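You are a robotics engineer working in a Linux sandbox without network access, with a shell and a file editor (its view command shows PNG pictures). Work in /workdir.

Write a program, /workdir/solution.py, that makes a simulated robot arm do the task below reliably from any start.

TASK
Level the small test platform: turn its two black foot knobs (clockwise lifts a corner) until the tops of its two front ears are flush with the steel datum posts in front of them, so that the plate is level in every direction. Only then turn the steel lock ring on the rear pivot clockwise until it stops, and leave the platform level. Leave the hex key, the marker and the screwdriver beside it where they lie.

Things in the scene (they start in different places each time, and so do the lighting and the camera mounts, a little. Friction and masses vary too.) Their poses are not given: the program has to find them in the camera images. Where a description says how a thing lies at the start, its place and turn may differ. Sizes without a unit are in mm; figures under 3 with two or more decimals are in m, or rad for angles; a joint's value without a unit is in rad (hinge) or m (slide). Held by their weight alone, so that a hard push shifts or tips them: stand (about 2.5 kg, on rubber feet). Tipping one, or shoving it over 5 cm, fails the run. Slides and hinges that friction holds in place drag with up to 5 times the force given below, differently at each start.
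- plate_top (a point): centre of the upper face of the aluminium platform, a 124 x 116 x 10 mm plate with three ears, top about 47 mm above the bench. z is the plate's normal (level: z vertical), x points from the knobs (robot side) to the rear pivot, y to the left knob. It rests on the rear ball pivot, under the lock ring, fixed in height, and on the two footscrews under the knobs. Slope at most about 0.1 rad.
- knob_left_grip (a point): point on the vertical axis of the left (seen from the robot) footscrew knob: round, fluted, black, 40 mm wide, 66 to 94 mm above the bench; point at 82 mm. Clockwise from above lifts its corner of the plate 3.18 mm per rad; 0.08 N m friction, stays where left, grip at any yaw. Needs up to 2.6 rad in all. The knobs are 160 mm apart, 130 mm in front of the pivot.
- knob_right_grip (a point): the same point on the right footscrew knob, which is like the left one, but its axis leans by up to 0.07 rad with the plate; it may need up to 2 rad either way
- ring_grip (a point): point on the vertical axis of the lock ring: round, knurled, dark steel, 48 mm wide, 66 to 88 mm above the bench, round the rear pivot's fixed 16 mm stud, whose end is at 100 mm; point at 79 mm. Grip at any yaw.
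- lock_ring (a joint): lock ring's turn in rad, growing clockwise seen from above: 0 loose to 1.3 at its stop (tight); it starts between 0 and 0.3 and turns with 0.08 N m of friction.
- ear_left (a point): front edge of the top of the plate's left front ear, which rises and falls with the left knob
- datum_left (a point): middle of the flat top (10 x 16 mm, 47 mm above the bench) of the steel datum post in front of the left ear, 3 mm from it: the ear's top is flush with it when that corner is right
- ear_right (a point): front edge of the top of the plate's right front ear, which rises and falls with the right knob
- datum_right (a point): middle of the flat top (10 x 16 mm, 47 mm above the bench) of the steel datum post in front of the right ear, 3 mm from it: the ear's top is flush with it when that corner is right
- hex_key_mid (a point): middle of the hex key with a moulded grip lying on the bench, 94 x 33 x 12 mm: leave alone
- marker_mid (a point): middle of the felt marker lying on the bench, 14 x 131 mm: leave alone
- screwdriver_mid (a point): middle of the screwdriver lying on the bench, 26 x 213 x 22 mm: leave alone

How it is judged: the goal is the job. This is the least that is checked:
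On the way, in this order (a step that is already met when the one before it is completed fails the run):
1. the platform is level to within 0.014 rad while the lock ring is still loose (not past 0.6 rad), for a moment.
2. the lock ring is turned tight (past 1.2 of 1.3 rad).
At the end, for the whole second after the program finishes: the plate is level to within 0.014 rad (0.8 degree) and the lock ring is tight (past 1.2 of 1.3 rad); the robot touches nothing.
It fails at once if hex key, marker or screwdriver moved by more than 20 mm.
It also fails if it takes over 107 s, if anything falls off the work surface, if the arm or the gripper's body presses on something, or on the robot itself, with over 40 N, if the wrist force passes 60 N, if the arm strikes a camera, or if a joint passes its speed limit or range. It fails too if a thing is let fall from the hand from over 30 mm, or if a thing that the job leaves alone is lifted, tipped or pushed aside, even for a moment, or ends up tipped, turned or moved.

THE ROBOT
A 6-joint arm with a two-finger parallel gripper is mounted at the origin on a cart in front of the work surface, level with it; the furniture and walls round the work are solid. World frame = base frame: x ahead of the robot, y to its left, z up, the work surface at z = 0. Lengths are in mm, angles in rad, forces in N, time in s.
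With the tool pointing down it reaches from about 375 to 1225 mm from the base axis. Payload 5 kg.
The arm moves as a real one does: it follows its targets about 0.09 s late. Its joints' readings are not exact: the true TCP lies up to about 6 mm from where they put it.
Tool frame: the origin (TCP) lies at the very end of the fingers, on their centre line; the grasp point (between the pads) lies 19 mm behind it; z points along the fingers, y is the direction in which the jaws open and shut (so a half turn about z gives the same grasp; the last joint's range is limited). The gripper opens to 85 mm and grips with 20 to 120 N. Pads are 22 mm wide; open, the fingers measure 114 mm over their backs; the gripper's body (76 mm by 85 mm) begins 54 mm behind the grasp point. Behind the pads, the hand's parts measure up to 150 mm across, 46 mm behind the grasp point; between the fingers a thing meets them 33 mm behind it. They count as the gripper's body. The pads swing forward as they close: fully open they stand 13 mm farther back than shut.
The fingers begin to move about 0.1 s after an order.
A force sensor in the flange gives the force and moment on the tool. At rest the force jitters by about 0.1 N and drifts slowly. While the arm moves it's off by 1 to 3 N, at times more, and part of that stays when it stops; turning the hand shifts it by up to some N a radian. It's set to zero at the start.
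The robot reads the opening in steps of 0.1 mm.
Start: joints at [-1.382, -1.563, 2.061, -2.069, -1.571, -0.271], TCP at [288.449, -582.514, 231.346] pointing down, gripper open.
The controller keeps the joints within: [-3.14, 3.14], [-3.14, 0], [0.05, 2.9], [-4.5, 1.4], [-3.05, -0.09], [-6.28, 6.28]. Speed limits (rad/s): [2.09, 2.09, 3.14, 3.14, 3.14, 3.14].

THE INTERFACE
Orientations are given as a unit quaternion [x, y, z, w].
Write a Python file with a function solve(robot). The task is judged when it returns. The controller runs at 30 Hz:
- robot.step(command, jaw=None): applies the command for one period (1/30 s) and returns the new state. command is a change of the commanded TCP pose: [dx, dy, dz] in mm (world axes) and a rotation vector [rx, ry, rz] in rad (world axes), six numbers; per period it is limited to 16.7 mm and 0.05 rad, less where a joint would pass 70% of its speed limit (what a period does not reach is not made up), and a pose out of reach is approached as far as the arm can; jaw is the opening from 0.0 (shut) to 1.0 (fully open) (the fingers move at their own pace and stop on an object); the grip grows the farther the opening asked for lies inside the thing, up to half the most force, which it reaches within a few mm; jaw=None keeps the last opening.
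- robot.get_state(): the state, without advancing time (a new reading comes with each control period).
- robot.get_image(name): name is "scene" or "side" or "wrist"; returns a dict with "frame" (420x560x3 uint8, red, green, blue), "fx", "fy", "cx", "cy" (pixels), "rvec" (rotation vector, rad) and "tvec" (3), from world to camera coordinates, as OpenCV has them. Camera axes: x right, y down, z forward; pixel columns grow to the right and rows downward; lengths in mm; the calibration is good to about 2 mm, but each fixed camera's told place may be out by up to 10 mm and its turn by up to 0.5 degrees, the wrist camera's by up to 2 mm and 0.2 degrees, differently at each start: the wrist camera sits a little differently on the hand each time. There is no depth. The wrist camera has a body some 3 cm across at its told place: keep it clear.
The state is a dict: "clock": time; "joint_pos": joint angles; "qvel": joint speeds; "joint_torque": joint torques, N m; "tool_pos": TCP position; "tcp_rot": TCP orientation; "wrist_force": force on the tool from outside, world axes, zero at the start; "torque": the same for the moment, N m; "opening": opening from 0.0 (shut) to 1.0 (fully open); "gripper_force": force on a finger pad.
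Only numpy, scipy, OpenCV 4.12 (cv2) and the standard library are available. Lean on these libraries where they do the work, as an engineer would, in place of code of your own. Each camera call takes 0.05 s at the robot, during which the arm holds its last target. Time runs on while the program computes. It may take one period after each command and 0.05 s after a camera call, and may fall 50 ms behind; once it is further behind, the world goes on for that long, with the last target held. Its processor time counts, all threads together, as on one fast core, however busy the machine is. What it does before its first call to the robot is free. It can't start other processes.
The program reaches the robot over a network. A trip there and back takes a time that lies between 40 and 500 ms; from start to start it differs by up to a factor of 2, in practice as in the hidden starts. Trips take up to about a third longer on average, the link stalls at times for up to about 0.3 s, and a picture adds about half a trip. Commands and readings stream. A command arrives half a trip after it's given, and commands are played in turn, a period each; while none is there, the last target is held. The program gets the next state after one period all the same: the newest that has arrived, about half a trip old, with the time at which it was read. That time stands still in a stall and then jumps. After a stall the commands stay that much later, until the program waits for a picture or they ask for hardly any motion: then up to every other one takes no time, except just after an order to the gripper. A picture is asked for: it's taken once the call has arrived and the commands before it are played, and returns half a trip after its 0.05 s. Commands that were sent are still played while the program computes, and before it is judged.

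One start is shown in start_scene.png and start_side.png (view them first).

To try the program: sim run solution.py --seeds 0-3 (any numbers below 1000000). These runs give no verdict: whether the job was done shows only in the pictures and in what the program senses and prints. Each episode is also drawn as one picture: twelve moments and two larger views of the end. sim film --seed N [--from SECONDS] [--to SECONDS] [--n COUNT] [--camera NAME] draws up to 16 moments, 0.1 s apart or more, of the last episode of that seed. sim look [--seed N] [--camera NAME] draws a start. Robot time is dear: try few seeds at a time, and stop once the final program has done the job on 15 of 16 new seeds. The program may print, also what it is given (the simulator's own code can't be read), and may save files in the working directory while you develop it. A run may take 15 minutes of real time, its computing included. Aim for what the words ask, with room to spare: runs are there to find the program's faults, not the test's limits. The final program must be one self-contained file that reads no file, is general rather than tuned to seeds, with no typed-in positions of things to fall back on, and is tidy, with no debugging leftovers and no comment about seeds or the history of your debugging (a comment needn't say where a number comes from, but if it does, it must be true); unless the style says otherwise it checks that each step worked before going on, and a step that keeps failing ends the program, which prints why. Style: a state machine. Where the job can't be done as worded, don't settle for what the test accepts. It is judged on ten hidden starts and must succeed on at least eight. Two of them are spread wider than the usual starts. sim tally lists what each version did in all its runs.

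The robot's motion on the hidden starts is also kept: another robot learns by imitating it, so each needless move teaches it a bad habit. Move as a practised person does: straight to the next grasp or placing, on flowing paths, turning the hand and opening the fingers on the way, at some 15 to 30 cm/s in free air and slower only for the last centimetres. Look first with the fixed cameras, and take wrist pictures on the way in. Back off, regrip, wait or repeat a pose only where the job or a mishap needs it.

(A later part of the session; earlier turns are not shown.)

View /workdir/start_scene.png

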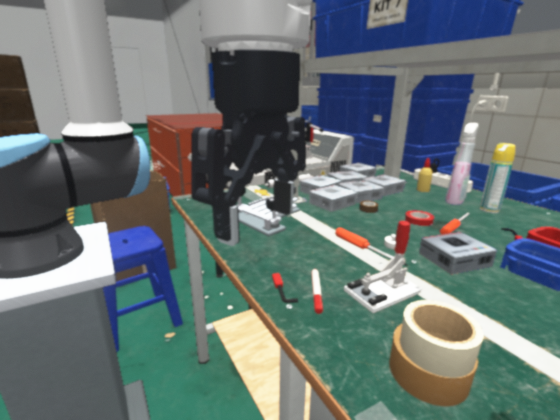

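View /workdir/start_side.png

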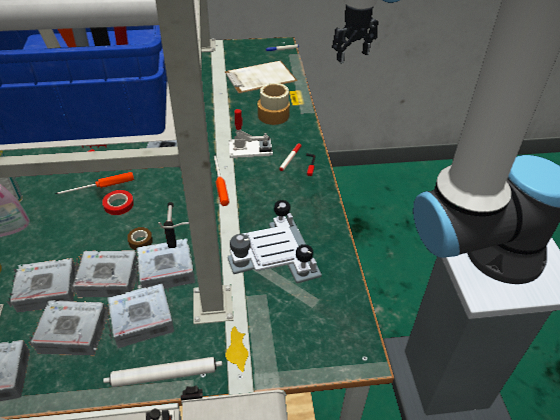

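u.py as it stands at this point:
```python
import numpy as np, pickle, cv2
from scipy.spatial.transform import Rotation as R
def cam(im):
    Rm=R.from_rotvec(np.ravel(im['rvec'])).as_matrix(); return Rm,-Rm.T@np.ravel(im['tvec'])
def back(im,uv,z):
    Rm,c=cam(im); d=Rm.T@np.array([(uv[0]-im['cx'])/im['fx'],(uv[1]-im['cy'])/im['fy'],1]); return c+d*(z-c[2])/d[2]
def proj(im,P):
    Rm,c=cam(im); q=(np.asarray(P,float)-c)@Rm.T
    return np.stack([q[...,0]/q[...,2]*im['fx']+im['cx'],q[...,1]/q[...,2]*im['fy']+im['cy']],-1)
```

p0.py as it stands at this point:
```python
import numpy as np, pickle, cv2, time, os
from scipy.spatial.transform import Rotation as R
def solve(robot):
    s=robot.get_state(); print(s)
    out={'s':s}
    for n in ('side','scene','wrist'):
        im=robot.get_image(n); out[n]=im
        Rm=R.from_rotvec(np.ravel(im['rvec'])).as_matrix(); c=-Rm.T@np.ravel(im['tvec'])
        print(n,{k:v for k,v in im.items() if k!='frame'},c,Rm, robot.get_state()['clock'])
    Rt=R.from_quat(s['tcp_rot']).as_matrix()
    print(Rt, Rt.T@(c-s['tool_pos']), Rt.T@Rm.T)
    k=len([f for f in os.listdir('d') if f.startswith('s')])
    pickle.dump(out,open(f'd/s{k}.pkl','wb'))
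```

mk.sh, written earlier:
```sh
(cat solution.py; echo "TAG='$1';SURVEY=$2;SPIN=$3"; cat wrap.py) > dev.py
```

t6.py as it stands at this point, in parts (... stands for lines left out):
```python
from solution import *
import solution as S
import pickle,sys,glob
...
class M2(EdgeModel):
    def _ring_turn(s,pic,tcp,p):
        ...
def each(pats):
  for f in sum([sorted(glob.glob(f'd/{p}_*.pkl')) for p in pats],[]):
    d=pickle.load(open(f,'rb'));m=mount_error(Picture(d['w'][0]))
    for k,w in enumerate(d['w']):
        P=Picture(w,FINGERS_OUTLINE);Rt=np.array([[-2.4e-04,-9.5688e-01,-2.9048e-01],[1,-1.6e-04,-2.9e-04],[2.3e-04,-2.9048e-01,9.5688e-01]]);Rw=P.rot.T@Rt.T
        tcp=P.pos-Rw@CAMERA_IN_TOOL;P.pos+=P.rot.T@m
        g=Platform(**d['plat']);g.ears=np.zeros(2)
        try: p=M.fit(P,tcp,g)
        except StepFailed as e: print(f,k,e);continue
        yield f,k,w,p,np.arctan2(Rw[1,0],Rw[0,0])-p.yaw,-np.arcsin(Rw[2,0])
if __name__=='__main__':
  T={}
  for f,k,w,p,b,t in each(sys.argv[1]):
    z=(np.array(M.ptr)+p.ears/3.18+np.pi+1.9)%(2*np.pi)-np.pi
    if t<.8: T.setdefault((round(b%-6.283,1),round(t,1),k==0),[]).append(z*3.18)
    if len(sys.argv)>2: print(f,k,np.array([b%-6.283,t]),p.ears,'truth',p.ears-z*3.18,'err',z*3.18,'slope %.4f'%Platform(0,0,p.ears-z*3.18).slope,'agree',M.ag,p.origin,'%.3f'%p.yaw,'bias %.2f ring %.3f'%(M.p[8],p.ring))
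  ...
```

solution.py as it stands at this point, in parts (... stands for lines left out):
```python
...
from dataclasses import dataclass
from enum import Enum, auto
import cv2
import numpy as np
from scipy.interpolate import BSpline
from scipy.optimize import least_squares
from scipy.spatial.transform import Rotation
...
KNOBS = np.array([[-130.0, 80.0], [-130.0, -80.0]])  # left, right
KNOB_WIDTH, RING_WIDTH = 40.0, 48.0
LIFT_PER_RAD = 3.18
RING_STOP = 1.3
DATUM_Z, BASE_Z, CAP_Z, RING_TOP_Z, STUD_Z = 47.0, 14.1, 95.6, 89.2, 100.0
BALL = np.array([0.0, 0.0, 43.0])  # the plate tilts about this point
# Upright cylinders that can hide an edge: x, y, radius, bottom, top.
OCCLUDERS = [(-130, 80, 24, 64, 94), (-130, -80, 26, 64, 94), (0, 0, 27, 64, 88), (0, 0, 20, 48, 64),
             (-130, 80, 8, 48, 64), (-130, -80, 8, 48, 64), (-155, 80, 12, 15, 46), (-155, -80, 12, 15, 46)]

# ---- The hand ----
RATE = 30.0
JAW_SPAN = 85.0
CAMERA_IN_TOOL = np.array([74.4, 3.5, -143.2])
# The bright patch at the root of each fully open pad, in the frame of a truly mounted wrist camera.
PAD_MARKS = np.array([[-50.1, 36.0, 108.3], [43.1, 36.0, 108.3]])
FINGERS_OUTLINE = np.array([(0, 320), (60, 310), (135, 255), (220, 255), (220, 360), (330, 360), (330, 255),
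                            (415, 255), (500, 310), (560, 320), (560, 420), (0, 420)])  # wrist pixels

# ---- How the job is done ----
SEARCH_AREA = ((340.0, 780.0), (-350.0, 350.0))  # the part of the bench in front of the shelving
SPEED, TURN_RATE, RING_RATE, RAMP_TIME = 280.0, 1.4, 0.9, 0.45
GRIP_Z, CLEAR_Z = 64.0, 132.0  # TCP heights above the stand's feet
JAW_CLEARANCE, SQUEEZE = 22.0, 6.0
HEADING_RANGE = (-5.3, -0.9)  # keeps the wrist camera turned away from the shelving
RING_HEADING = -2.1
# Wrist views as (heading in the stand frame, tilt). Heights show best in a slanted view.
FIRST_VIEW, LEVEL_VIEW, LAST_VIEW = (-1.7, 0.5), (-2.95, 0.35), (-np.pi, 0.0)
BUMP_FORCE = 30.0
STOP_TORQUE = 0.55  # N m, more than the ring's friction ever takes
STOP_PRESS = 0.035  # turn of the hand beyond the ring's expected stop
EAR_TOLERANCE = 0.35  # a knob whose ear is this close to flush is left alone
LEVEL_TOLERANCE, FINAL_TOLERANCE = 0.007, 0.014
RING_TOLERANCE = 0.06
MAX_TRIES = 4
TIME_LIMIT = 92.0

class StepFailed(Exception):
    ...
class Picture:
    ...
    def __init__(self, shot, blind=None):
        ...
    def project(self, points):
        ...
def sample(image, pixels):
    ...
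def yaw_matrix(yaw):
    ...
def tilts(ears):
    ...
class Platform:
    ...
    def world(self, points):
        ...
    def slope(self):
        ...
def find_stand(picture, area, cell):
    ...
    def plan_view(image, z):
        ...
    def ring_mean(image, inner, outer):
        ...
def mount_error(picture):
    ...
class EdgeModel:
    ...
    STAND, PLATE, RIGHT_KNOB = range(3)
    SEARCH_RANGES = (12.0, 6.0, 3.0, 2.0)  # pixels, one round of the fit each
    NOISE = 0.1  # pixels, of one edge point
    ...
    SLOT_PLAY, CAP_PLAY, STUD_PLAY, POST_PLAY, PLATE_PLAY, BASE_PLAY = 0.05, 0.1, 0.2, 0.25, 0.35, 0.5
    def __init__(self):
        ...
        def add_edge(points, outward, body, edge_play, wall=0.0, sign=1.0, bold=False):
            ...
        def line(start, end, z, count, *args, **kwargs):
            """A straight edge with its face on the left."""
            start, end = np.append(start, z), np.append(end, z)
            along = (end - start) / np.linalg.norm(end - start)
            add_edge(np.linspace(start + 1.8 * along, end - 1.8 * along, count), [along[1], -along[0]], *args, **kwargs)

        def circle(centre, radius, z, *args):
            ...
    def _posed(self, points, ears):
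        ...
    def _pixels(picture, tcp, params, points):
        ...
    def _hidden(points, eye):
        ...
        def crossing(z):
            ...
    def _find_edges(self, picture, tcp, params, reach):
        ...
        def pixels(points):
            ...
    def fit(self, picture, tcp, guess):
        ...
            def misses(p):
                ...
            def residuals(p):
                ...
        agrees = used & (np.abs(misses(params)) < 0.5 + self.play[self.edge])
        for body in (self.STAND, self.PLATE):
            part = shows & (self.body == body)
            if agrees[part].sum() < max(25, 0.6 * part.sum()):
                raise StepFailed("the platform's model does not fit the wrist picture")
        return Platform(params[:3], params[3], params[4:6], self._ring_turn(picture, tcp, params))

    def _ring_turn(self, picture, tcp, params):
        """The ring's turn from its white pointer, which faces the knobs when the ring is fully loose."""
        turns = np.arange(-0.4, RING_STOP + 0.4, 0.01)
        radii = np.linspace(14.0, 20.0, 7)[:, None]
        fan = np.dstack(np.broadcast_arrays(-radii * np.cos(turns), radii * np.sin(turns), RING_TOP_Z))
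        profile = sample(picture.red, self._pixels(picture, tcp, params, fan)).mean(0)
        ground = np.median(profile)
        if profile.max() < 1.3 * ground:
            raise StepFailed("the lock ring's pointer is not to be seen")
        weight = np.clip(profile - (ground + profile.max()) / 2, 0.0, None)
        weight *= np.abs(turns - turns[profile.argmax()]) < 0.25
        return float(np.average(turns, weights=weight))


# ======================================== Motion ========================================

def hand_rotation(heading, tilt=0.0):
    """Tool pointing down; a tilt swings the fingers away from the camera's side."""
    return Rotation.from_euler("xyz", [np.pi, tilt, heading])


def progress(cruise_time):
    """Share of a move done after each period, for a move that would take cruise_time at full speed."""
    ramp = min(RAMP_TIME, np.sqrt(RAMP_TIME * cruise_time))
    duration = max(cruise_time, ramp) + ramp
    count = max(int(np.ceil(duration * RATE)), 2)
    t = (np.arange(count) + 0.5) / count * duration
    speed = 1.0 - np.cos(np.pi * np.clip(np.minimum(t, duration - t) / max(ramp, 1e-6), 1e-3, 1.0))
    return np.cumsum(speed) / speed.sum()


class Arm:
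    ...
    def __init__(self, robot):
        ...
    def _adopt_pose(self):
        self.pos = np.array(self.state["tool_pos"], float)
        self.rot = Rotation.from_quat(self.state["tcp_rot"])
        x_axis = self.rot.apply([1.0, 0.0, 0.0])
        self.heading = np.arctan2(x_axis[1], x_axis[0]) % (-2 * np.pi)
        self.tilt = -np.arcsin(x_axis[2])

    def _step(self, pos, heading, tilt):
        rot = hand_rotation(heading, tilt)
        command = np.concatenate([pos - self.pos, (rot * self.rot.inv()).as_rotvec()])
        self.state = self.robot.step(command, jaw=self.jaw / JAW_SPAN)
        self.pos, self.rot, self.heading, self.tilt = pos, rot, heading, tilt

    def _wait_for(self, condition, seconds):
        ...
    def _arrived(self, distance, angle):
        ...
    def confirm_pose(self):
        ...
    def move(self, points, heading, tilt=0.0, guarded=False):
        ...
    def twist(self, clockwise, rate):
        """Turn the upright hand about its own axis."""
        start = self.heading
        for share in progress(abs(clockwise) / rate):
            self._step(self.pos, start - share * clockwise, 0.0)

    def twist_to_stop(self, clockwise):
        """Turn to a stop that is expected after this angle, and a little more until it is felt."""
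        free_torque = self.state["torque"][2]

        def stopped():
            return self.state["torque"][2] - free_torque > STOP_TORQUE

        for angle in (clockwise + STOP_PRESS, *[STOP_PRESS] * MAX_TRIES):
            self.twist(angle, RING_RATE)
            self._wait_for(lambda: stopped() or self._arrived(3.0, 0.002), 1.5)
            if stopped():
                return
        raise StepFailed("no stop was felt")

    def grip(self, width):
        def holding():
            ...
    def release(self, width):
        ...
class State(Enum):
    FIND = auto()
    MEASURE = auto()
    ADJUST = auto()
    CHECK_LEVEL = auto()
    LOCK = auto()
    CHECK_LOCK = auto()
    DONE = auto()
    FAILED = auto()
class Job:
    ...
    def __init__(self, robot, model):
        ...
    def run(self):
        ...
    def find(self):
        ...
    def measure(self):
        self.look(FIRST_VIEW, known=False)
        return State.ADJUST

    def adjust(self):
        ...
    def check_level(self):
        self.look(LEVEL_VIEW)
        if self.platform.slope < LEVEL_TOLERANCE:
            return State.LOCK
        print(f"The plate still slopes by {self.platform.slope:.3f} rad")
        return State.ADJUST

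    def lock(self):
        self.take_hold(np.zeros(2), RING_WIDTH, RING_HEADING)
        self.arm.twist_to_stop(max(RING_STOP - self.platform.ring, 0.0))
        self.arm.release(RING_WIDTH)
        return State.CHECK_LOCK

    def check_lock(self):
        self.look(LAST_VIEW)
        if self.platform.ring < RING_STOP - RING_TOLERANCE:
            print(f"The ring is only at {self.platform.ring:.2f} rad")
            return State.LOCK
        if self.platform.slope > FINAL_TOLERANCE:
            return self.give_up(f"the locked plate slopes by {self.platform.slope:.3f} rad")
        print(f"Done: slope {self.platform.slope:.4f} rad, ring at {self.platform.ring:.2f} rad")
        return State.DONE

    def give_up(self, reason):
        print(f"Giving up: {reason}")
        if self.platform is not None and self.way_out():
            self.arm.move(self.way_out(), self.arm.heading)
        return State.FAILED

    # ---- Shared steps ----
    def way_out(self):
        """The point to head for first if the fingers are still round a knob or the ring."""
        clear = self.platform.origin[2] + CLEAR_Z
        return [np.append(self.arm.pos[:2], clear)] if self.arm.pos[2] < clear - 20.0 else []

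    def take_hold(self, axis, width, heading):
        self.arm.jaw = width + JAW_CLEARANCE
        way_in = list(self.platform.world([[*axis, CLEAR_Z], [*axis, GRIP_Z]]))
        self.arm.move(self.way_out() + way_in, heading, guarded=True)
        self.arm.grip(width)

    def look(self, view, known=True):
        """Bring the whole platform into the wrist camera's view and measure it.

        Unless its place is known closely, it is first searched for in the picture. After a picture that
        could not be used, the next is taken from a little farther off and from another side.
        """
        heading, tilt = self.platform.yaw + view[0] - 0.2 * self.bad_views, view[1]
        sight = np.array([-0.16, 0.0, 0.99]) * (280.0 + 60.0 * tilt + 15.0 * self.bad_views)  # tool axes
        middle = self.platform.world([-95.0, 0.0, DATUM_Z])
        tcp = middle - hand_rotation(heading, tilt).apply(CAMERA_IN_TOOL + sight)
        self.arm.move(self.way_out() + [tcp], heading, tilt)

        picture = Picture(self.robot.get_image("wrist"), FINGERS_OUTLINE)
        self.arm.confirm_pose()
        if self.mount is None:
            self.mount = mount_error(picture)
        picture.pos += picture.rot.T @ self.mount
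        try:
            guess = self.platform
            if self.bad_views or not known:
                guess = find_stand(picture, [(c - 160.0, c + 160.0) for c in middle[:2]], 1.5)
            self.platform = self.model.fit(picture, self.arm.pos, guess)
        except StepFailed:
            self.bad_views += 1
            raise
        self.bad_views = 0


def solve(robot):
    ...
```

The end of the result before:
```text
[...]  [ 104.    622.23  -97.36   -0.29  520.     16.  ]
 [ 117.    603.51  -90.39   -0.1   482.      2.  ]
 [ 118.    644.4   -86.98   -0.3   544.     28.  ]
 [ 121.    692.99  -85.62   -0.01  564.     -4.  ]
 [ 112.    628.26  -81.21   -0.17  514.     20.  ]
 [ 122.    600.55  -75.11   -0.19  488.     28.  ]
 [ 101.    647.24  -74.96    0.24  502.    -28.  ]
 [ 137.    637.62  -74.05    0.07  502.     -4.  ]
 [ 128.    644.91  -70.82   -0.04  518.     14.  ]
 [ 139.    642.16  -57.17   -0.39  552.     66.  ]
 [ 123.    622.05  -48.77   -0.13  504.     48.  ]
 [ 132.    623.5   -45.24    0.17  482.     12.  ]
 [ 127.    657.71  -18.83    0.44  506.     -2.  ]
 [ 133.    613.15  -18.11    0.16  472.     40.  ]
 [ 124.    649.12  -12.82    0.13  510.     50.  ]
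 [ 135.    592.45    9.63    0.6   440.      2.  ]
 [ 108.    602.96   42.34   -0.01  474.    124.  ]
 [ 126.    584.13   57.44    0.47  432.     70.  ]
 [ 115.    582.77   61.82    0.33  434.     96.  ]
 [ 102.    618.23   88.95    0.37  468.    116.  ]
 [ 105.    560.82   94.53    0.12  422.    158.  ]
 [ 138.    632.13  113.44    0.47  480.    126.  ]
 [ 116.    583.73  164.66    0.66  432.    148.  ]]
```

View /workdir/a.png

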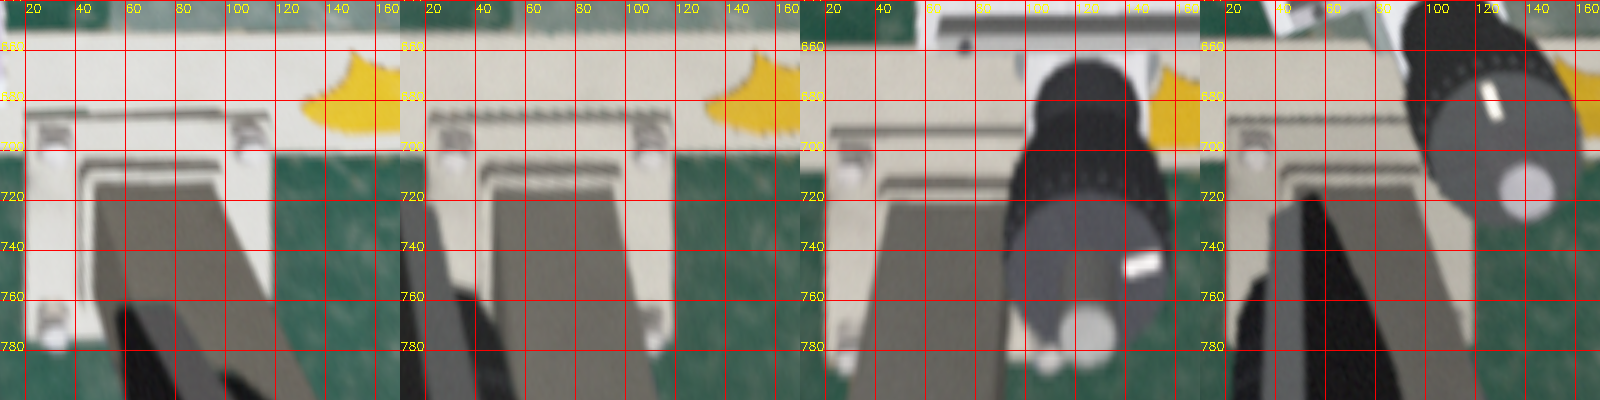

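```bash
cd /workdir; python3 - <<'E'
s=open('solution.py').read()
def rep(a,b):
    global s
    assert a in s,a
    s=s.replace(a,b)
rep("RING_HEADING = -2.1\n","SHELF_POST = np.array([728.0, 71.0])  # the shelving's fixed upright, which the hand must keep clear of\n")
rep('''        self.take_hold(np.zeros(2), RING_WIDTH, RING_HEADING)
        self.arm.twist_to_stop(max(RING_STOP - self.platform.ring, 0.0))
''','''        """Tighten the ring; the nearer the shelf post, the more squarely the hand keeps its narrow side to it."""
        turn = max(RING_STOP - self.platform.ring, 0.0)
        to_post = SHELF_POST - self.platform.origin[:2]
        away = np.arctan2(to_post[1], to_post[0]) - np.pi
        leeway = max(np.linalg.norm(to_post) / 100.0 - 1.0, 0.0)
        midway = np.clip(self.arm.heading, away - leeway, away + leeway)
        self.take_hold(np.zeros(2), RING_WIDTH, midway + turn / 2)
        self.arm.twist_to_stop(turn)
''')
rep('''    def _ring_turn(self''','''    def _ring_turn(self''')
rep('''            add_edge(np.linspace(start + 1.8 * along, end - 1.8 * along, count), [along[1], -along[0]], *args, **kwargs)
''','''            points = np.linspace(start + 1.8 * along, end - 1.8 * along, count)
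            add_edge(points, [along[1], -along[0]], *args, **kwargs)
''')
open('solution.py','w').write(s)
E
cat > t10.py <<'E'
# convergence of the first-view fit from poor starting guesses, and under altered exposure
from t6 import *
rng=np.random.default_rng(0);bad=0;n=0;W=[]
for f,k,w,p,b,t in list(each('bcdf')):
    if k: continue
    Rt=np.array([[-2.4e-04,-9.5688e-01,-2.9048e-01],[1,-1.6e-04,-2.9e-04],[2.3e-04,-2.9048e-01,9.5688e-01]])
    for j in range(10):
        w2=dict(w);g_,o_=rng.uniform(.5,1.25),rng.uniform(0,30);w2['frame']=np.clip(w['frame']*g_+o_+rng.normal(0,3,w['frame'].shape),0,255).astype(np.uint8)
        P=Picture(w2,FINGERS_OUTLINE);tcp=P.pos-P.rot.T@Rt.T@CAMERA_IN_TOOL;P.pos+=P.rot.T@mount_error(P);n+=1
        try:
            g=find_stand(P,[(c-160,c+160) for c in p.world([-95,0,0])[:2]+rng.uniform(-25,25,2)],1.5);g.ears=rng.uniform(0,5,2);q=M.fit(P,tcp,g);W.append(np.r_[abs(q.ears-p.ears),abs(q.origin-p.origin)])
        except StepFailed as e: bad+=1;print(f,g_,o_,e)
print(n,bad,np.max(W,0),np.percentile(W,90,axis=0))
E
python3 t10.py; sh mk.sh g "[]" 0 0; sim run dev.py --seeds 138,127; python3 t6.py g v
```

```text
d/c_5537.pkl 7 the platform's model does not fit the wrist picture
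d/c_5538.pkl 7 the platform's model does not fit the wrist picture
90 0 [0.19 0.16 0.33 0.24 0.25] [0.09 0.09 0.11 0.14 0.14]
seed 138: ran (20.82 s, 0.1 s of it while the program computed)
  peaks (forces smoothed over 0.04 s; joint_speed as a share of its limit): {'wrist_N': 14.03, 'joint_speed': 0.55}
  printed:
    Done: slope 0.0059 rad, ring at 1.30 rad
    END 19.4 [1.61 0.97 0.52] [635.07 113.85   2.95] 0.44 q3max 2.47 q6max 4.04 tz 1.13
    d/g_5657.pkl
seed 127: ran (20.96 s, 0.1 s of it while the program computed)
  peaks (forces smoothed over 0.04 s; joint_speed as a share of its limit): {'wrist_N': 14.33, 'joint_speed': 0.52}
  printed:
    Done: slope 0.0010 rad, ring at 1.30 rad
    END 19.5167 [-0.27 -0.12 -0.77] [653.06  -6.28   3.11] 0.39 q3max 2.47 q6max 4.61 tz 1.50
    d/g_5602.pkl
seed 127 drawn, picture: /workdir/pics/film_15_127.png
seed 138 drawn, picture: /workdir/pics/film_15_138.png
2 run
d/g_5602.pkl 0 [-1.71  0.5 ] [-12.82  -4.69] truth [-12.9   -5.09] err [0.08 0.4 ] slope 0.0846 agree [0.86 0.96] [653.12  -5.88   2.09] 0.389 bias 0.37 ring 0.297
d/g_5602.pkl 1 [-2.96  0.35] [-0.15 -0.28] truth [-0.08 -0.33] err [-0.07  0.05] slope 0.0022 agree [0.81 0.97] [652.54  -6.12   2.48] 0.392 bias 0.44 ring 0.289
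d/g_5602.pkl 2 [-3.14  0.  ] [-0.15 -0.03] truth [-0.09 -0.32] err [-0.06  0.28] slope 0.0021 agree [0.99 0.97] [653.05  -6.29   3.11] 0.388 bias 0.41 ring 1.302
d/g_5657.pkl 0 [-1.71  0.5 ] [-10.27  -4.69] truth [-10.48  -4.97] err [0.21 0.29] slope 0.0686 agree [0.94 0.97] [634.99 115.33   2.17] 0.455 bias 0.37 ring 0.202
d/g_5657.pkl 1 [-2.96  0.35] [-0.32 -0.22] truth [-0.19 -0.19] err [-0.13 -0.03] slope 0.0015 agree [0.84 0.97] [634.42 115.27   2.55] 0.458 bias 0.44 ring 0.197
d/g_5657.pkl 2 [-3.14  0.  ] [ 0.09 -0.77] truth [-0.2  -0.19] err [ 0.29 -0.58] slope 0.0015 agree [0.99 0.88] [635.07 113.85   2.95] 0.445 bias 0.42 ring 1.301
-3.1 0.0 False [-0.06  0.28] [ 0.29 -0.58]
-3.0 0.3 False [-0.07  0.05] [-0.13 -0.03]
-1.7 0.5 True [0.08 0.4 ] [0.21 0.29]
```

```bash
cd /workdir; sed -i 's/STOP_PRESS = 0.035/STOP_PRESS = 0.028/' solution.py; md5sum solution.py
cat > ev.py <<'E'
import cv2,numpy as np,glob,sys
from scipy.spatial.transform import Rotation as R
o=[]
for s in range(int(sys.argv[1]),int(sys.argv[2])+1):
    f=sorted(glob.glob(f'pics/film_*_{s}.png'))[-1];F=cv2.imread(f);w=F[-450:,:600]
    K=np.array([[381,0,300],[0,381,225],[0,0,1.]]);K2=np.array([[500,0,350],[0,500,150],[0,0,1.]])
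    I=cv2.warpPerspective(w,K2@R.from_euler('x',-.2947).as_matrix()@np.linalg.inv(K),(700,560));g=I[:,:,2].astype(np.float32)
    t=np.arange(-40,41);r=np.hypot(*np.meshgrid(t,t));a=(r<16)*1.;b=((r>23)&(r<38))*1.;S=cv2.filter2D(g,-1,a/a.sum()-b/b.sum())
    C=[]
    for x0 in(450,50):
        l=np.array(cv2.minMaxLoc(S[100:260,x0:x0+200])[3])+[x0,100];y,x=np.mgrid[-23:24,-23:24];m=(g[l[1]-23:l[1]+24,l[0]-23:l[0]+24]>110).astype(np.uint8);m=cv2.morphologyEx(m,cv2.MORPH_OPEN,cv2.getStructuringElement(2,(15,15)))
        C.append(l+[x[m>0].mean(),y[m>0].mean()])
    ey=(C[0]-C[1])/160;ex=np.array([-ey[1],ey[0]]);h=[]
    for c in C:
        A=np.arange(0,6.283,.01);rr=np.linspace(10.5,15.5,6)[:,None,None];uv=c+rr*(np.cos(A)[:,None]*ex+np.sin(A)[:,None]*ey)
        p=cv2.remap(g,uv.astype(np.float32),None,1).mean(0);ww=np.clip(p-(np.median(p)+p.max())/2,0,None);h.append(3.18*(-1.9-np.angle((ww*np.exp(1j*A)).sum())))
    print(s,np.round(h,2),'slope %.4f'%np.hypot(sum(h)/260,(h[0]-h[1])/160));o.append(cv2.resize(F[-450:],(900,338),interpolation=cv2.INTER_AREA))
cv2.imwrite('a.png',np.vstack([np.hstack(o[i:i+2]) for i in range(0,len(o)-1,2)]))
E
python3 ev.py 127 127 2>/dev/null; python3 ev.py 138 138 2>/dev/null; sim run solution.py --seeds 500-507; python3 ev.py 500 507
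```

View /workdir/a.png

```text
a9fc2e5dac1048086650ee3bf7430469  solution.py
127 [-0.09 -0.31] slope 0.0021
138 [-0.2  -0.18] slope 0.0015
seed 500: ran (20.5 s, 0.05 s of it while the program computed)
  peaks (forces smoothed over 0.04 s; joint_speed as a share of its limit): {'wrist_N': 15.46, 'joint_speed': 0.55}
  printed:
    Done: slope 0.0020 rad, ring at 1.30 rad
seed 501: ran (18.63 s, 0.05 s of it while the program computed)
  peaks (forces smoothed over 0.04 s; joint_speed as a share of its limit): {'wrist_N': 12.74, 'joint_speed': 0.44}
  printed:
    Done: slope 0.0045 rad, ring at 1.30 rad
seed 502: stopped at 2.68 s: the arm or the gripper's body pressed on something with over 40 N (arm wrist2 on shelf_frame_c2) (2.68 s)
  peaks (forces smoothed over 0.04 s; joint_speed as a share of its limit): {'wrist_N': 2.64, 'joint_speed': 0.19}
seed 503: ran (22.27 s, 0.06 s of it while the program computed)
  peaks (forces smoothed over 0.04 s; joint_speed as a share of its limit): {'wrist_N': 15.31, 'joint_speed': 0.53}
  printed:
    Done: slope 0.0019 rad, ring at 1.31 rad
seed 504: ran (19.96 s, 0.06 s of it while the program computed)
  peaks (forces smoothed over 0.04 s; joint_speed as a share of its limit): {'wrist_N': 16.77, 'joint_speed': 0.59}
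  printed:
    Done: slope 0.0051 rad, ring at 1.30 rad
seed 505: ran (20.12 s)
  peaks (forces smoothed over 0.04 s; joint_speed as a share of its limit): {'wrist_N': 14.99, 'joint_speed': 0.57}
  printed:
    Done: slope 0.0003 rad, ring at 1.31 rad
seed 506: ran (24.48 s, 0.05 s of it while the program computed)
  peaks (forces smoothed over 0.04 s; joint_speed as a share of its limit): {'wrist_N': 17.55, 'joint_speed': 0.5}
  printed:
    Done: slope 0.0055 rad, ring at 1.31 rad
seed 507: ran (23.35 s, 0.06 s of it while the program computed)
  peaks (forces smoothed over 0.04 s; joint_speed as a share of its limit): {'wrist_N': 17.53, 'joint_speed': 0.5}
  printed:
    Done: slope 0.0057 rad, ring at 1.30 rad
seed 500 drawn, picture: /workdir/pics/film_23_500.png
seed 501 drawn, picture: /workdir/pics/film_23_501.png
seed 502 drawn, picture: /workdir/pics/film_23_502.png
seed 503 drawn, picture: /workdir/pics/film_23_503.png
seed 504 drawn, picture: /workdir/pics/film_23_504.png
seed 505 drawn, picture: /workdir/pics/film_23_505.png
seed 506 drawn, picture: /workdir/pics/film_23_506.png
seed 507 drawn, picture: /workdir/pics/film_23_507.png
8 run
500 [-0.08 -0.1 ] slope 0.0007
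501 [-0.16 -0.18] slope 0.0013
502 [-4.04 -9.05] slope 0.0593
503 [-0.12 -0.18] slope 0.0012
504 [ 0.31 -0.55] slope 0.0055
505 [-0.06 -0.2 ] slope 0.0013
506 [-0.58 -0.23] slope 0.0038
507 [-0.59 -0.21] slope 0.0039
```

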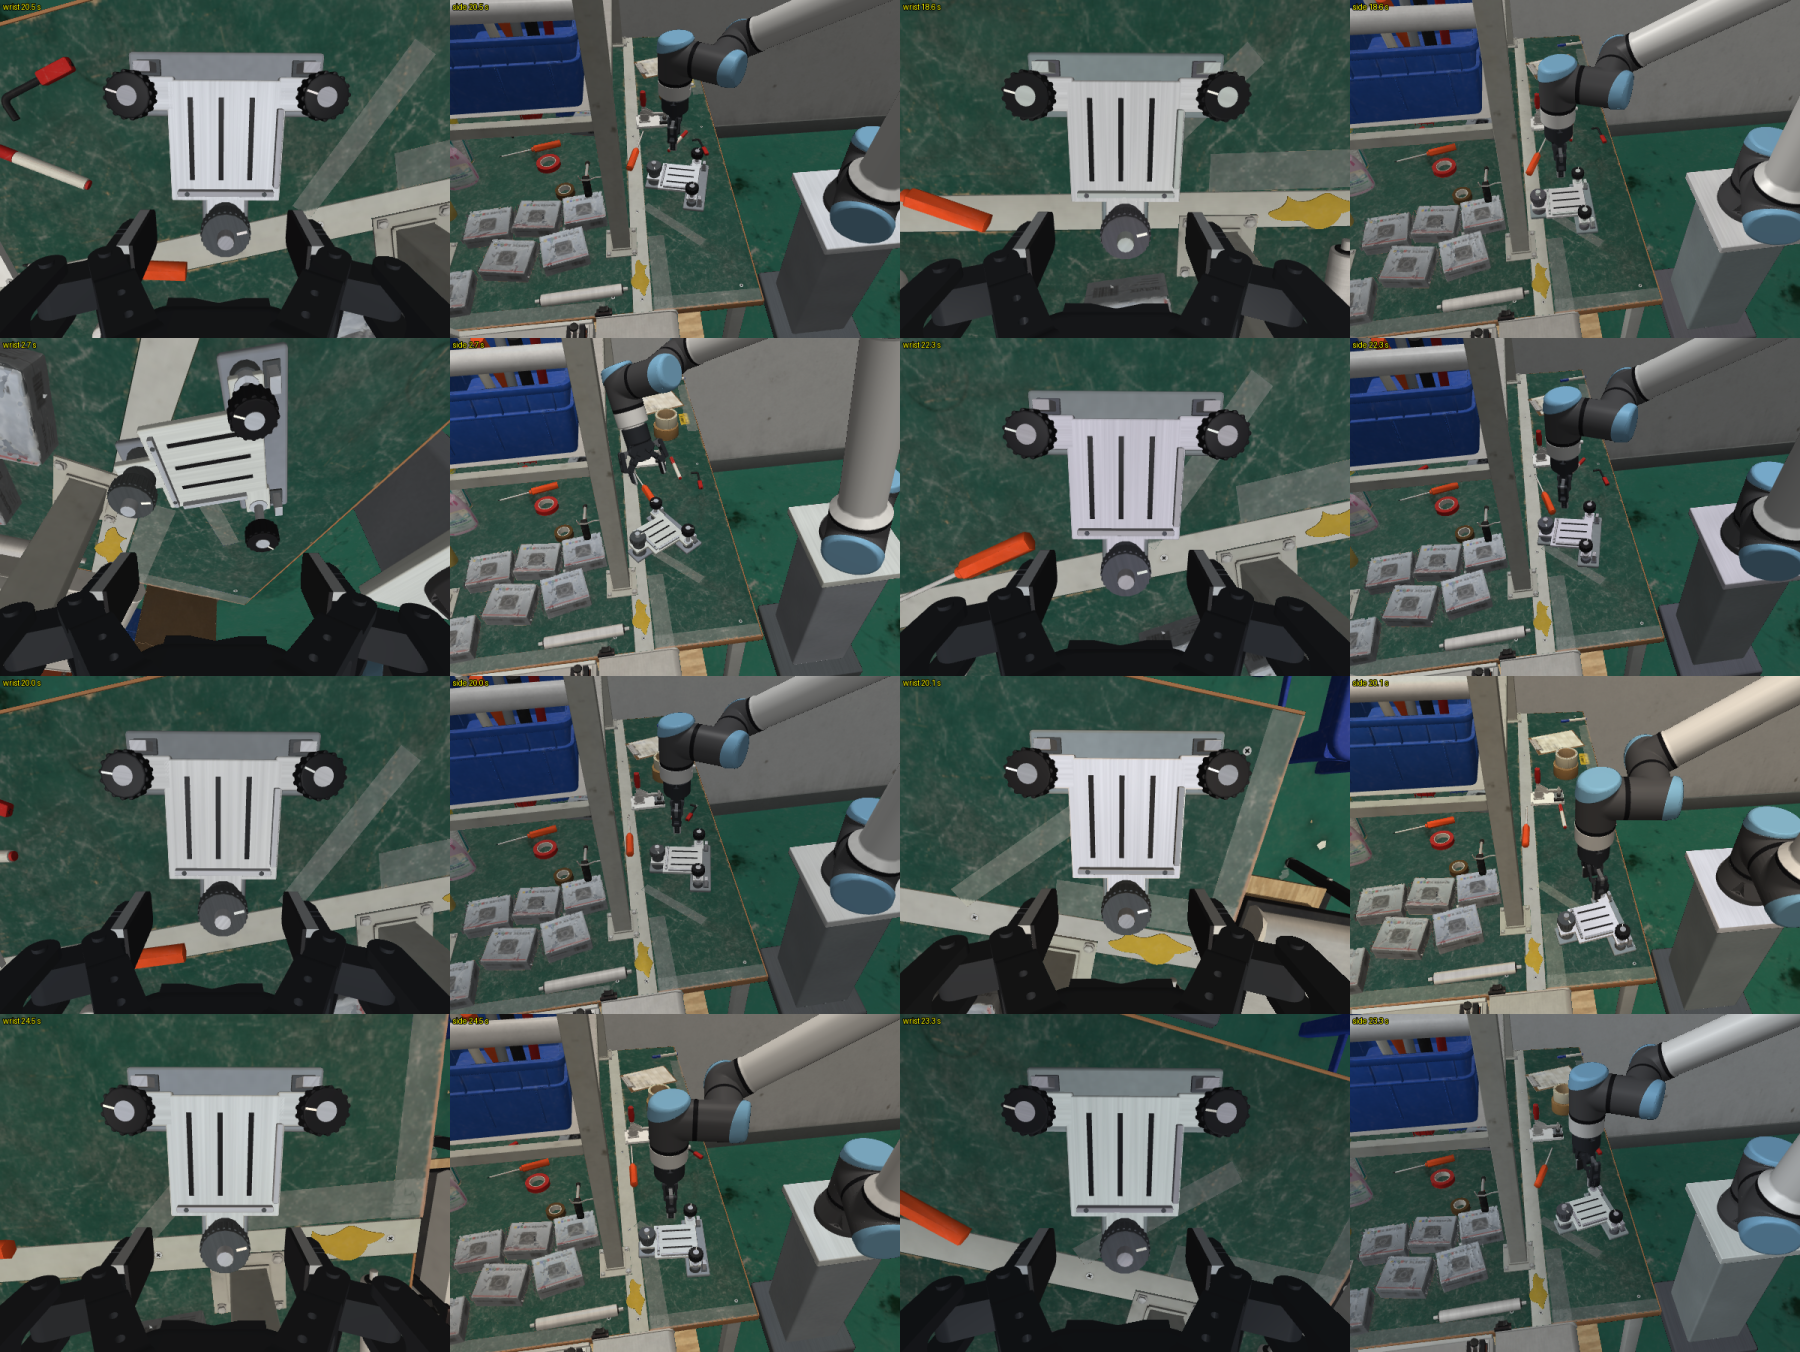

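```bash
cd /workdir; python3 -c "
from u import *
d=pickle.load(open(f'd/s1.pkl','rb'))
s=d['side'];c=d['scene']
o=[]
for im,(x0,y0) in ((s,(40,0)),(c,(280,0))):
  k=3.3
  f=cv2.resize(im['frame'][y0:y0+260,x0:x0+280,::-1],None,fx=k,fy=k,interpolation=cv2.INTER_CUBIC)
  for x,z,col in((705,450,(0,0,255)),(750,450,(0,255,0)),(790,450,(0,255,255)),(750,500,(255,0,255))):
    u=(proj(im,[[x,y,z] for y in np.linspace(47,-700,30)])-[x0,y0]+.5)*k; cv2.polylines(f,[u.astype(np.int32)],False,col)
  o.append(f)
cv2.imwrite('a.png',np.hstack(o))
"; sim film --seed 502 --from 2.3 --to 2.68 --n 2 --camera scene
```

View /workdir/a.png

View /workdir/pics/film_23_502.png

```text
picture: /workdir/pics/part_1_502.png
```

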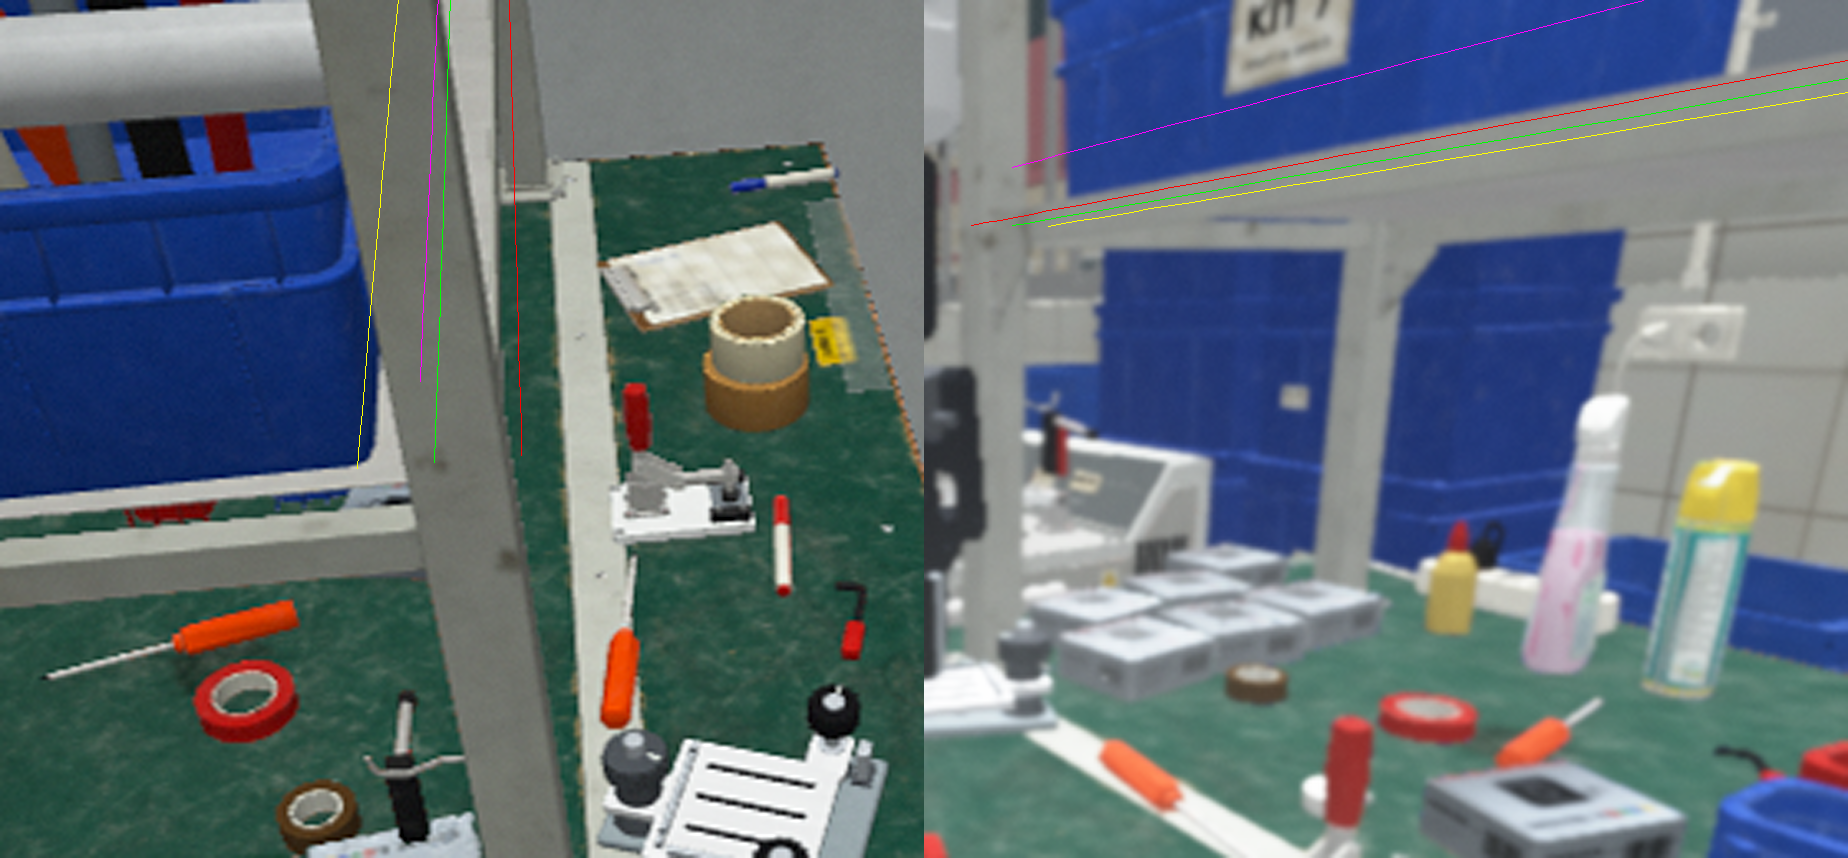

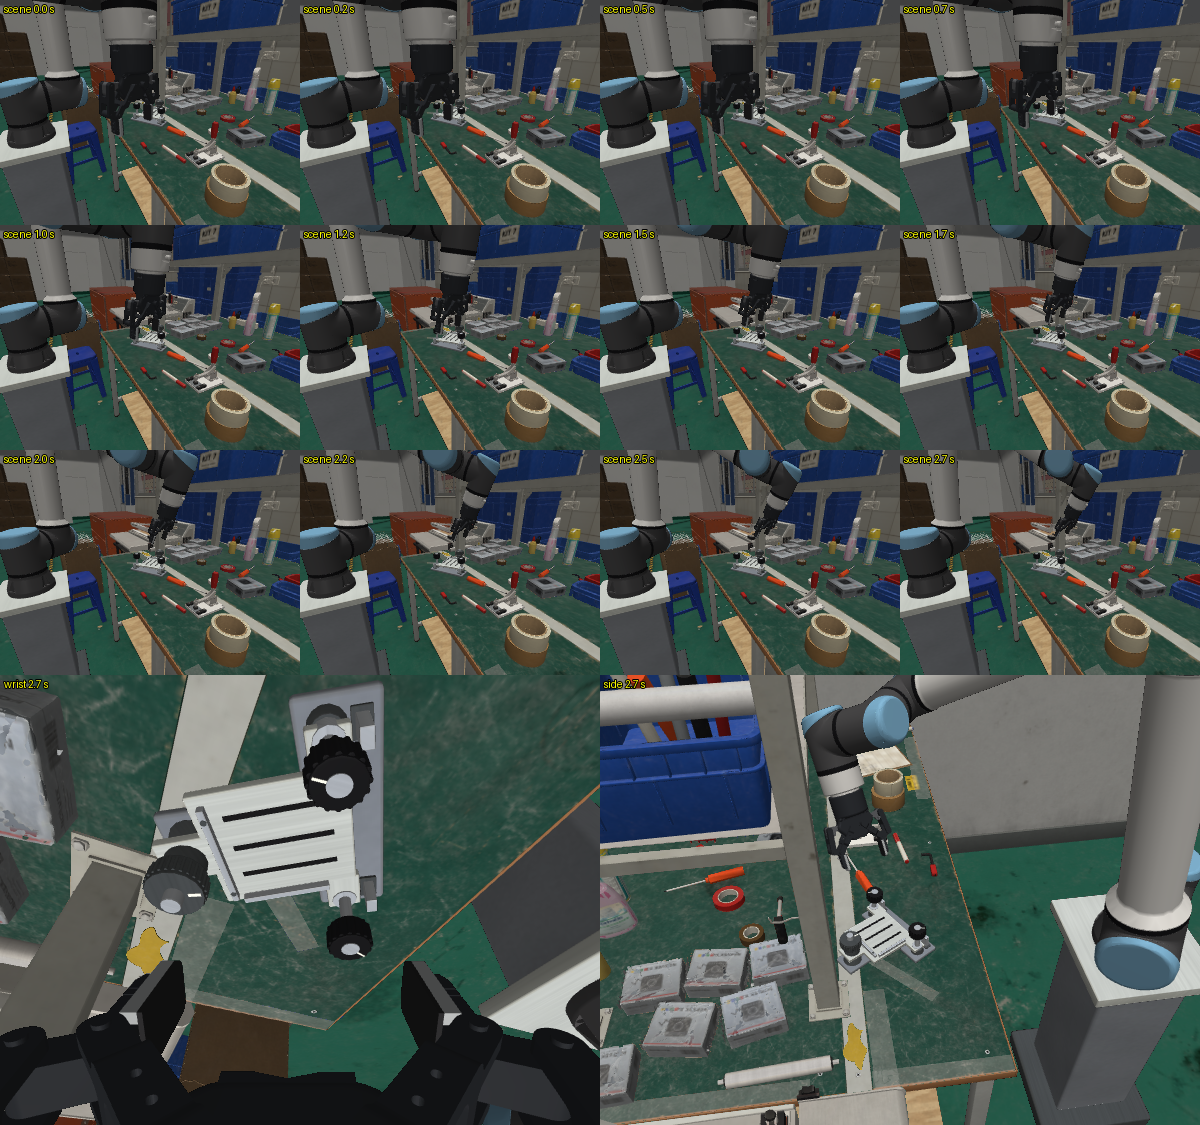

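```bash
cd /workdir; sim run p0.py --seeds 502 >/dev/null; cat > t11.py <<'E'
from solution import *
import pickle,glob
from u import cam,back,proj
np.set_printoptions(suppress=True,precision=1)
def fk(q):
    a=[0,-612.7,-571.55,0,0,0];d=[180.7,0,0,174.15,119.85,116.55];al=[np.pi/2,0,0,np.pi/2,-np.pi/2,0];T=np.diag([-1.,-1,1,1]);o=[]
    for i in range(6):
        c,s,ca,sa=np.cos(q[i]),np.sin(q[i]),np.cos(al[i]),np.sin(al[i]);T=T@np.array([[c,-s*ca,s*sa,a[i]*c],[s,c*ca,-c*sa,a[i]*s],[0,sa,ca,d[i]],[0,0,0,1]]);o.append(T[:3,3])
    return np.array(o)
d=pickle.load(open('d/s2.pkl','rb'));print(fk(d['s']['joint_pos']),d['s']['tool_pos'])
p=find_stand(Picture(d['side']),SEARCH_AREA,2.);print(p)
L=fk(d['s']['joint_pos'])[4,2]-d['s']['tool_pos'][2];print('L',L)
h=p.yaw-1.7;tcp=p.world([-95,0,47])-hand_rotation(h,.5).apply(CAMERA_IN_TOOL+np.array([-.16,0,.99])*310)
p0=d['s']['tool_pos'];pr=progress(np.linalg.norm(tcp-p0)/280);print(len(pr)/30)
for t in (2.0,2.1,2.2,2.3,2.4,2.5):
    s=pr[min(int(t*30),len(pr)-1)];print(t,p0+s*(tcp-p0)-hand_rotation(-1.11+s*(h+1.11),.5*s).apply([0,0,L]))
for f in sorted(glob.glob('d/[bcdfg]_*.pkl')):
    D=pickle.load(open(f,'rb'));W=np.array([fk(x['joint_pos'])[4] for _,_,x in D['log'][:D['nl']]]);print(f,W[W[:,0].argmax()])
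# beam edges: side picture gives x, scene picture gives z
d=pickle.load(open('d/s1.pkl','rb'))
for uv in ((497/3.3+40,150/3.3),(495/3.3+40,20/3.3)): print('side',back(d['side'],uv,455))
for uv in (((1400-924)/3.3+280,140/3.3),((1848-924)/3.3+280,58/3.3),((1848-924)/3.3+280,140/3.3)):
    c=cam(d['scene'])[1];r=back(d['scene'],uv,1000)-c;print('scene',c+r*(718-c[0])/r[0])
E
python3 t11.py
```

```text
[[   0.     0.   180.7]
 [   0.9   -4.5  793.4]
 [  95.1 -497.7  520.4]
 [ 266.2 -465.1  520.4]
 [ 288.7 -582.8  520.4]
 [ 288.7 -582.8  403.9]] [ 288.4 -582.5  231.3]
Platform(origin=array([674.6, -23.4,   0. ]), yaw=np.float64(0.5558708091541579), ears=array([0., 0.]), ring=0.0)
L 289.08732163347497
2.5
2.0 [ 633.3 -289.6  467.3]
2.1 [ 651.5 -273.5  462.9]
2.2 [ 666.1 -260.4  459.3]
2.3 [ 674.8 -252.7  457.1]
2.4 [ 677.8 -250.   456.3]
2.5 [ 678.  -249.8  456.2]
d/b_5547.pkl [663.6 -55.1 356.4]
d/b_5674.pkl [584.5 -70.4 355.9]
d/c_5537.pkl [ 651.6 -144.3  356.1]
d/c_5538.pkl [633.4 125.4 356. ]
d/d_5561.pkl [608.8 -56.7 456.2]
d/d_5574.pkl [629.5 -74.6 356.3]
d/d_5719.pkl [ 588.3 -219.8  356.1]
d/d_5735.pkl [621.9  95.1 355.7]
d/f_5513.pkl [642.9 -61.4 356.3]
d/g_5602.pkl [653.   -6.1 356. ]
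d/g_5657.pkl [634.9 115.4 356. ]
side [ 714.3 -286.8  455. ]
side [ 714.5 -495.6  455. ]
scene [ 718.  -417.9  453.5]
scene [ 718.  -627.7  452.2]
scene [ 718.  -634.   422.4]
```

```bash
cd /workdir; python3 - <<'E'
s=open('solution.py').read()
def rep(a,b):
    global s
    assert a in s,a
    s=s.replace(a,b)
rep("SHELF_POST = np.array([728.0, 71.0])  # the shelving's fixed upright, which the hand must keep clear of\n","")
rep("# ---- The hand ----\n",'''# ---- The fixed shelving behind the work, which the arm must keep clear of (world frame) ----
SHELF_BEAM_X = 712.0  # face of the front beam, at the height of the wrist
SHELF_POST, SHELF_POST_HALF = np.array([733.0, 71.0]), 24.0
SHELF_MARGIN = 20.0

# ---- The hand ----
''')
rep("JAW_SPAN = 85.0\n",'''JAW_SPAN = 85.0
GRASP_DEPTH = 19.0  # from the TCP back to the grasp point
KNUCKLE_DEPTH, KNUCKLE_SPREAD, KNUCKLE_RADIUS = 46.0, 55.0, 20.0  # the hand's widest part, from the grasp point
WRIST_DEPTH, WRIST_RADIUS = 270.0, 50.0
''')
rep("GRIP_Z, CLEAR_Z = 64.0, 132.0  # TCP heights above the stand's feet","GRASP_Z, CLEAR_Z = 83.0, 151.0  # heights of the grasp point above the stand's feet")
rep("FIRST_VIEW, LEVEL_VIEW, LAST_VIEW = (-1.7, 0.5), (-2.95, 0.35), (-np.pi, 0.0)\n","FIRST_VIEW, LEVEL_VIEW = (-1.7, 0.5), (-2.95, 0.35)\nVIEW_HEADING_LIMIT = -1.75  # a tilted hand leans towards its heading, which must not be towards the shelving\n")
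rep('''def progress(''','''def ring_grasp(axis, turn, heading):
    """Starting heading and tilt with which the whole turn of the ring clears the shelving.

    A tilt about the jaws' line leaves the pads flat on the ring and leans the wrist away from the beam.
    Of the grasps with room enough, the most upright and the nearest to the present heading is taken.
    """
    start, tilt = (a.reshape(-1, 1) for a in np.meshgrid(np.linspace(-3.6, -1.4, 45), np.linspace(0.0, 0.3, 16)))
    sweep = start - np.linspace(0.0, turn, 14)
    lean = np.dstack([np.cos(sweep), np.sin(sweep)]) * np.sin(tilt)[..., None]
    across = np.dstack([-np.sin(sweep), np.cos(sweep)])
    room = SHELF_BEAM_X - (axis[0] + WRIST_DEPTH * lean[..., 0] + WRIST_RADIUS)
    for side in (-1.0, 1.0):
        knuckle = axis[:2] + KNUCKLE_DEPTH * lean + side * KNUCKLE_SPREAD * across
        gap = np.clip(np.abs(knuckle - SHELF_POST) - SHELF_POST_HALF, 0.0, None)
        room = np.minimum(room, np.linalg.norm(gap, axis=2) - KNUCKLE_RADIUS)
    shortfall = np.clip(SHELF_MARGIN - room.min(1, keepdims=True), 0.0, None)
    best = np.argmin(shortfall + 20.0 * tilt + np.abs(start - heading))
    return start[best, 0], tilt[best, 0]


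def progress(''')
rep('''        """Turn the upright hand about its own axis."""
        start = self.heading
        for share in progress(abs(clockwise) / rate):
            self._step(self.pos, start - share * clockwise, 0.0)
''','''        """Turn the hand about the vertical through its grasp point."""
        start, pivot = self.heading, self.grasp_point
        for share in progress(abs(clockwise) / rate):
            heading = start - share * clockwise
            self._step(tcp_for(pivot, heading, self.tilt), heading, self.tilt)
''')
rep('''def ring_grasp(''','''def tcp_for(grasp_point, heading, tilt):
    return grasp_point + hand_rotation(heading, tilt).apply([0.0, 0.0, GRASP_DEPTH])


def ring_grasp(''')
rep('''    def _step(self''','''    @property
    def grasp_point(self):
        return self.pos - self.rot.apply([0.0, 0.0, GRASP_DEPTH])

    def _step(self''')
rep('''        free_torque = self.state["torque"][2]

        def stopped():
            return self.state["torque"][2] - free_torque > STOP_TORQUE
''','''        def resistance():
            return -Rotation.from_quat(self.state["tcp_rot"]).inv().apply(self.state["torque"])[2]

        def stopped():
            return resistance() - at_rest > STOP_TORQUE

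        at_rest = resistance()''')
rep("self.look(FIRST_VIEW, known=False)","self.look(self.platform.yaw + FIRST_VIEW[0], FIRST_VIEW[1], known=False)")
rep("self.look(LEVEL_VIEW)","self.look(self.platform.yaw + LEVEL_VIEW[0], LEVEL_VIEW[1])")
rep("self.look(LAST_VIEW)","self.look(self.arm.heading, self.arm.tilt)")
a=s.index('        """Tighten the ring; the nearer');b=s.index("        self.arm.twist_to_stop(turn)")
s=s[:a]+'''        turn = max(RING_STOP - self.platform.ring, 0.0)
        self.take_hold(np.zeros(2), RING_WIDTH, *ring_grasp(self.platform.origin, turn, self.arm.heading))
'''+s[b:]
rep("self.arm.move(self.way_out(), self.arm.heading)","self.arm.move(self.way_out(), self.arm.heading, self.arm.tilt)")
rep('''        clear = self.platform.origin[2] + CLEAR_Z
        return [np.append(self.arm.pos[:2], clear)] if self.arm.pos[2] < clear - 20.0 else []
''','''        rise = self.platform.origin[2] + CLEAR_Z - self.arm.grasp_point[2]
        return [self.arm.pos + [0.0, 0.0, rise]] if rise > 20.0 else []
''')
rep("def take_hold(self, axis, width, heading):","def take_hold(self, axis, width, heading, tilt=0.0):")
rep('''        way_in = list(self.platform.world([[*axis, CLEAR_Z], [*axis, GRIP_Z]]))
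        self.arm.move(self.way_out() + way_in, heading, guarded=True)''','''        way_in = [tcp_for(self.platform.world([*axis, z]), heading, tilt) for z in (CLEAR_Z, GRASP_Z)]
        self.arm.move(self.way_out() + way_in, heading, tilt, guarded=True)''')
rep("def look(self, view, known=True):","def look(self, heading, tilt, known=True):")
rep("heading, tilt = self.platform.yaw + view[0] - 0.2 * self.bad_views, view[1]","heading = min(heading, VIEW_HEADING_LIMIT) - 0.2 * self.bad_views")
open('solution.py','w').write(s)
E
python3 -c "
from solution import *
import time
for p,y in (((675,-23),.55),((693,-86),0),((683,-160),.2),((635,114),.45),((653,-6),.39),((588,-220),-.1),((640,-60),-.4),((640,70),0),((710,-100),0),((597,171),.6)):
    t=time.time();print(p,np.round(ring_grasp(np.array([*p,0.]),1.2,y-2.95),2),round(y-2.95,2),round(time.time()-t,4))
"
sh mk.sh h "[]" 0 0; sim run dev.py --seeds 502,121; python3 t6.py h v
```

```text
(675, -23) [-2.1   0.28] -2.4 0.0021
(693, -86) [-2.55  0.24] -2.95 0.0017
(683, -160) [-2.6  0.2] -2.75 0.0016
(635, 114) [-2.5  0. ] -2.5 0.0015
(653, -6) [-2.3   0.08] -2.56 0.0015
(588, -220) [-3.05  0.  ] -3.05 0.0015
(640, -60) [-3.35  0.  ] -3.35 0.0015
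(640, 70) [-2.55  0.  ] -2.95 0.0015
(710, -100) [-2.55  0.3 ] -2.95 0.0015
(597, 171) [-2.35  0.  ] -2.35 0.0016
seed 502: ran (21.09 s, 0.05 s of it while the program computed)
  peaks (forces smoothed over 0.04 s; joint_speed as a share of its limit): {'wrist_N': 20.77, 'joint_speed': 0.49}
  printed:
    Done: slope 0.0032 rad, ring at 1.30 rad
    END 19.7417 [-0.67  1.41 -0.71] [673.6  -27.54   3.3 ] 0.57 q3max 2.43 q6max 4.70 tz 1.13
    d/h_5615.pkl
seed 121: ran (19.44 s, 0.05 s of it while the program computed)
  peaks (forces smoothed over 0.04 s; joint_speed as a share of its limit): {'wrist_N': 17.1, 'joint_speed': 0.57}
  printed:
    Done: slope 0.0036 rad, ring at 1.30 rad
    END 18.0917 [-1.93  1.17  1.16] [680.77 -80.66   3.22] -0.07 q3max 2.43 q6max 4.11 tz 1.03
    d/h_5591.pkl
seed 121 drawn, picture: /workdir/pics/film_26_121.png
seed 502 drawn, picture: /workdir/pics/film_26_502.png
2 run
d/h_5591.pkl 0 [-1.71  0.5 ] [-11.17  -4.07] truth [-11.38  -4.21] err [0.21 0.13] slope 0.0748 agree [0.98 0.99] [681.28 -81.19   2.4 ] -0.065 bias 0.44 ring 0.190
d/h_5591.pkl 1 [-2.96  0.35] [-0.21 -0.16] truth [-0.21 -0.04] err [-0.   -0.12] slope 0.0014 agree [0.91 0.96] [680.19 -80.45   2.8 ] -0.059 bias 0.51 ring 0.190
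d/h_5591.pkl 2 [-3.72  0.18] [-0.52 -0.07] truth [-0.2  -0.04] err [-0.32 -0.03] slope 0.0014 agree [0.95 0.98] [680.78 -80.66   3.22] -0.073 bias 0.49 ring 1.302
d/h_5615.pkl 0 [-2.33  0.5 ] [-13.37  -4.39] truth [-13.46  -4.67] err [0.09 0.28] slope 0.0886 agree [0.99 1.  ] [673.87 -27.51   2.57] 0.579 bias 0.42 ring 0.094
d/h_5615.pkl 1 [-2.96  0.35] [-0.07 -0.21] truth [-0.04 -0.18] err [-0.03 -0.03] slope 0.0013 agree [0.97 0.96] [672.78 -27.18   2.77] 0.584 bias 0.45 ring 0.093
d/h_5615.pkl 2 [-3.91  0.24] [-0.33  0.17] truth [-0.05 -0.23] err [-0.28  0.4 ] slope 0.0016 agree [0.97 0.95] [673.6  -27.54   3.3 ] 0.573 bias 0.41 ring 1.304
-3.9 0.2 False [-0.28  0.4 ]
-3.7 0.2 False [-0.32 -0.03]
-3.0 0.3 False [-0.   -0.12] [-0.03 -0.03]
-2.3 0.5 True [0.09 0.28]
-1.7 0.5 True [0.21 0.13]
```

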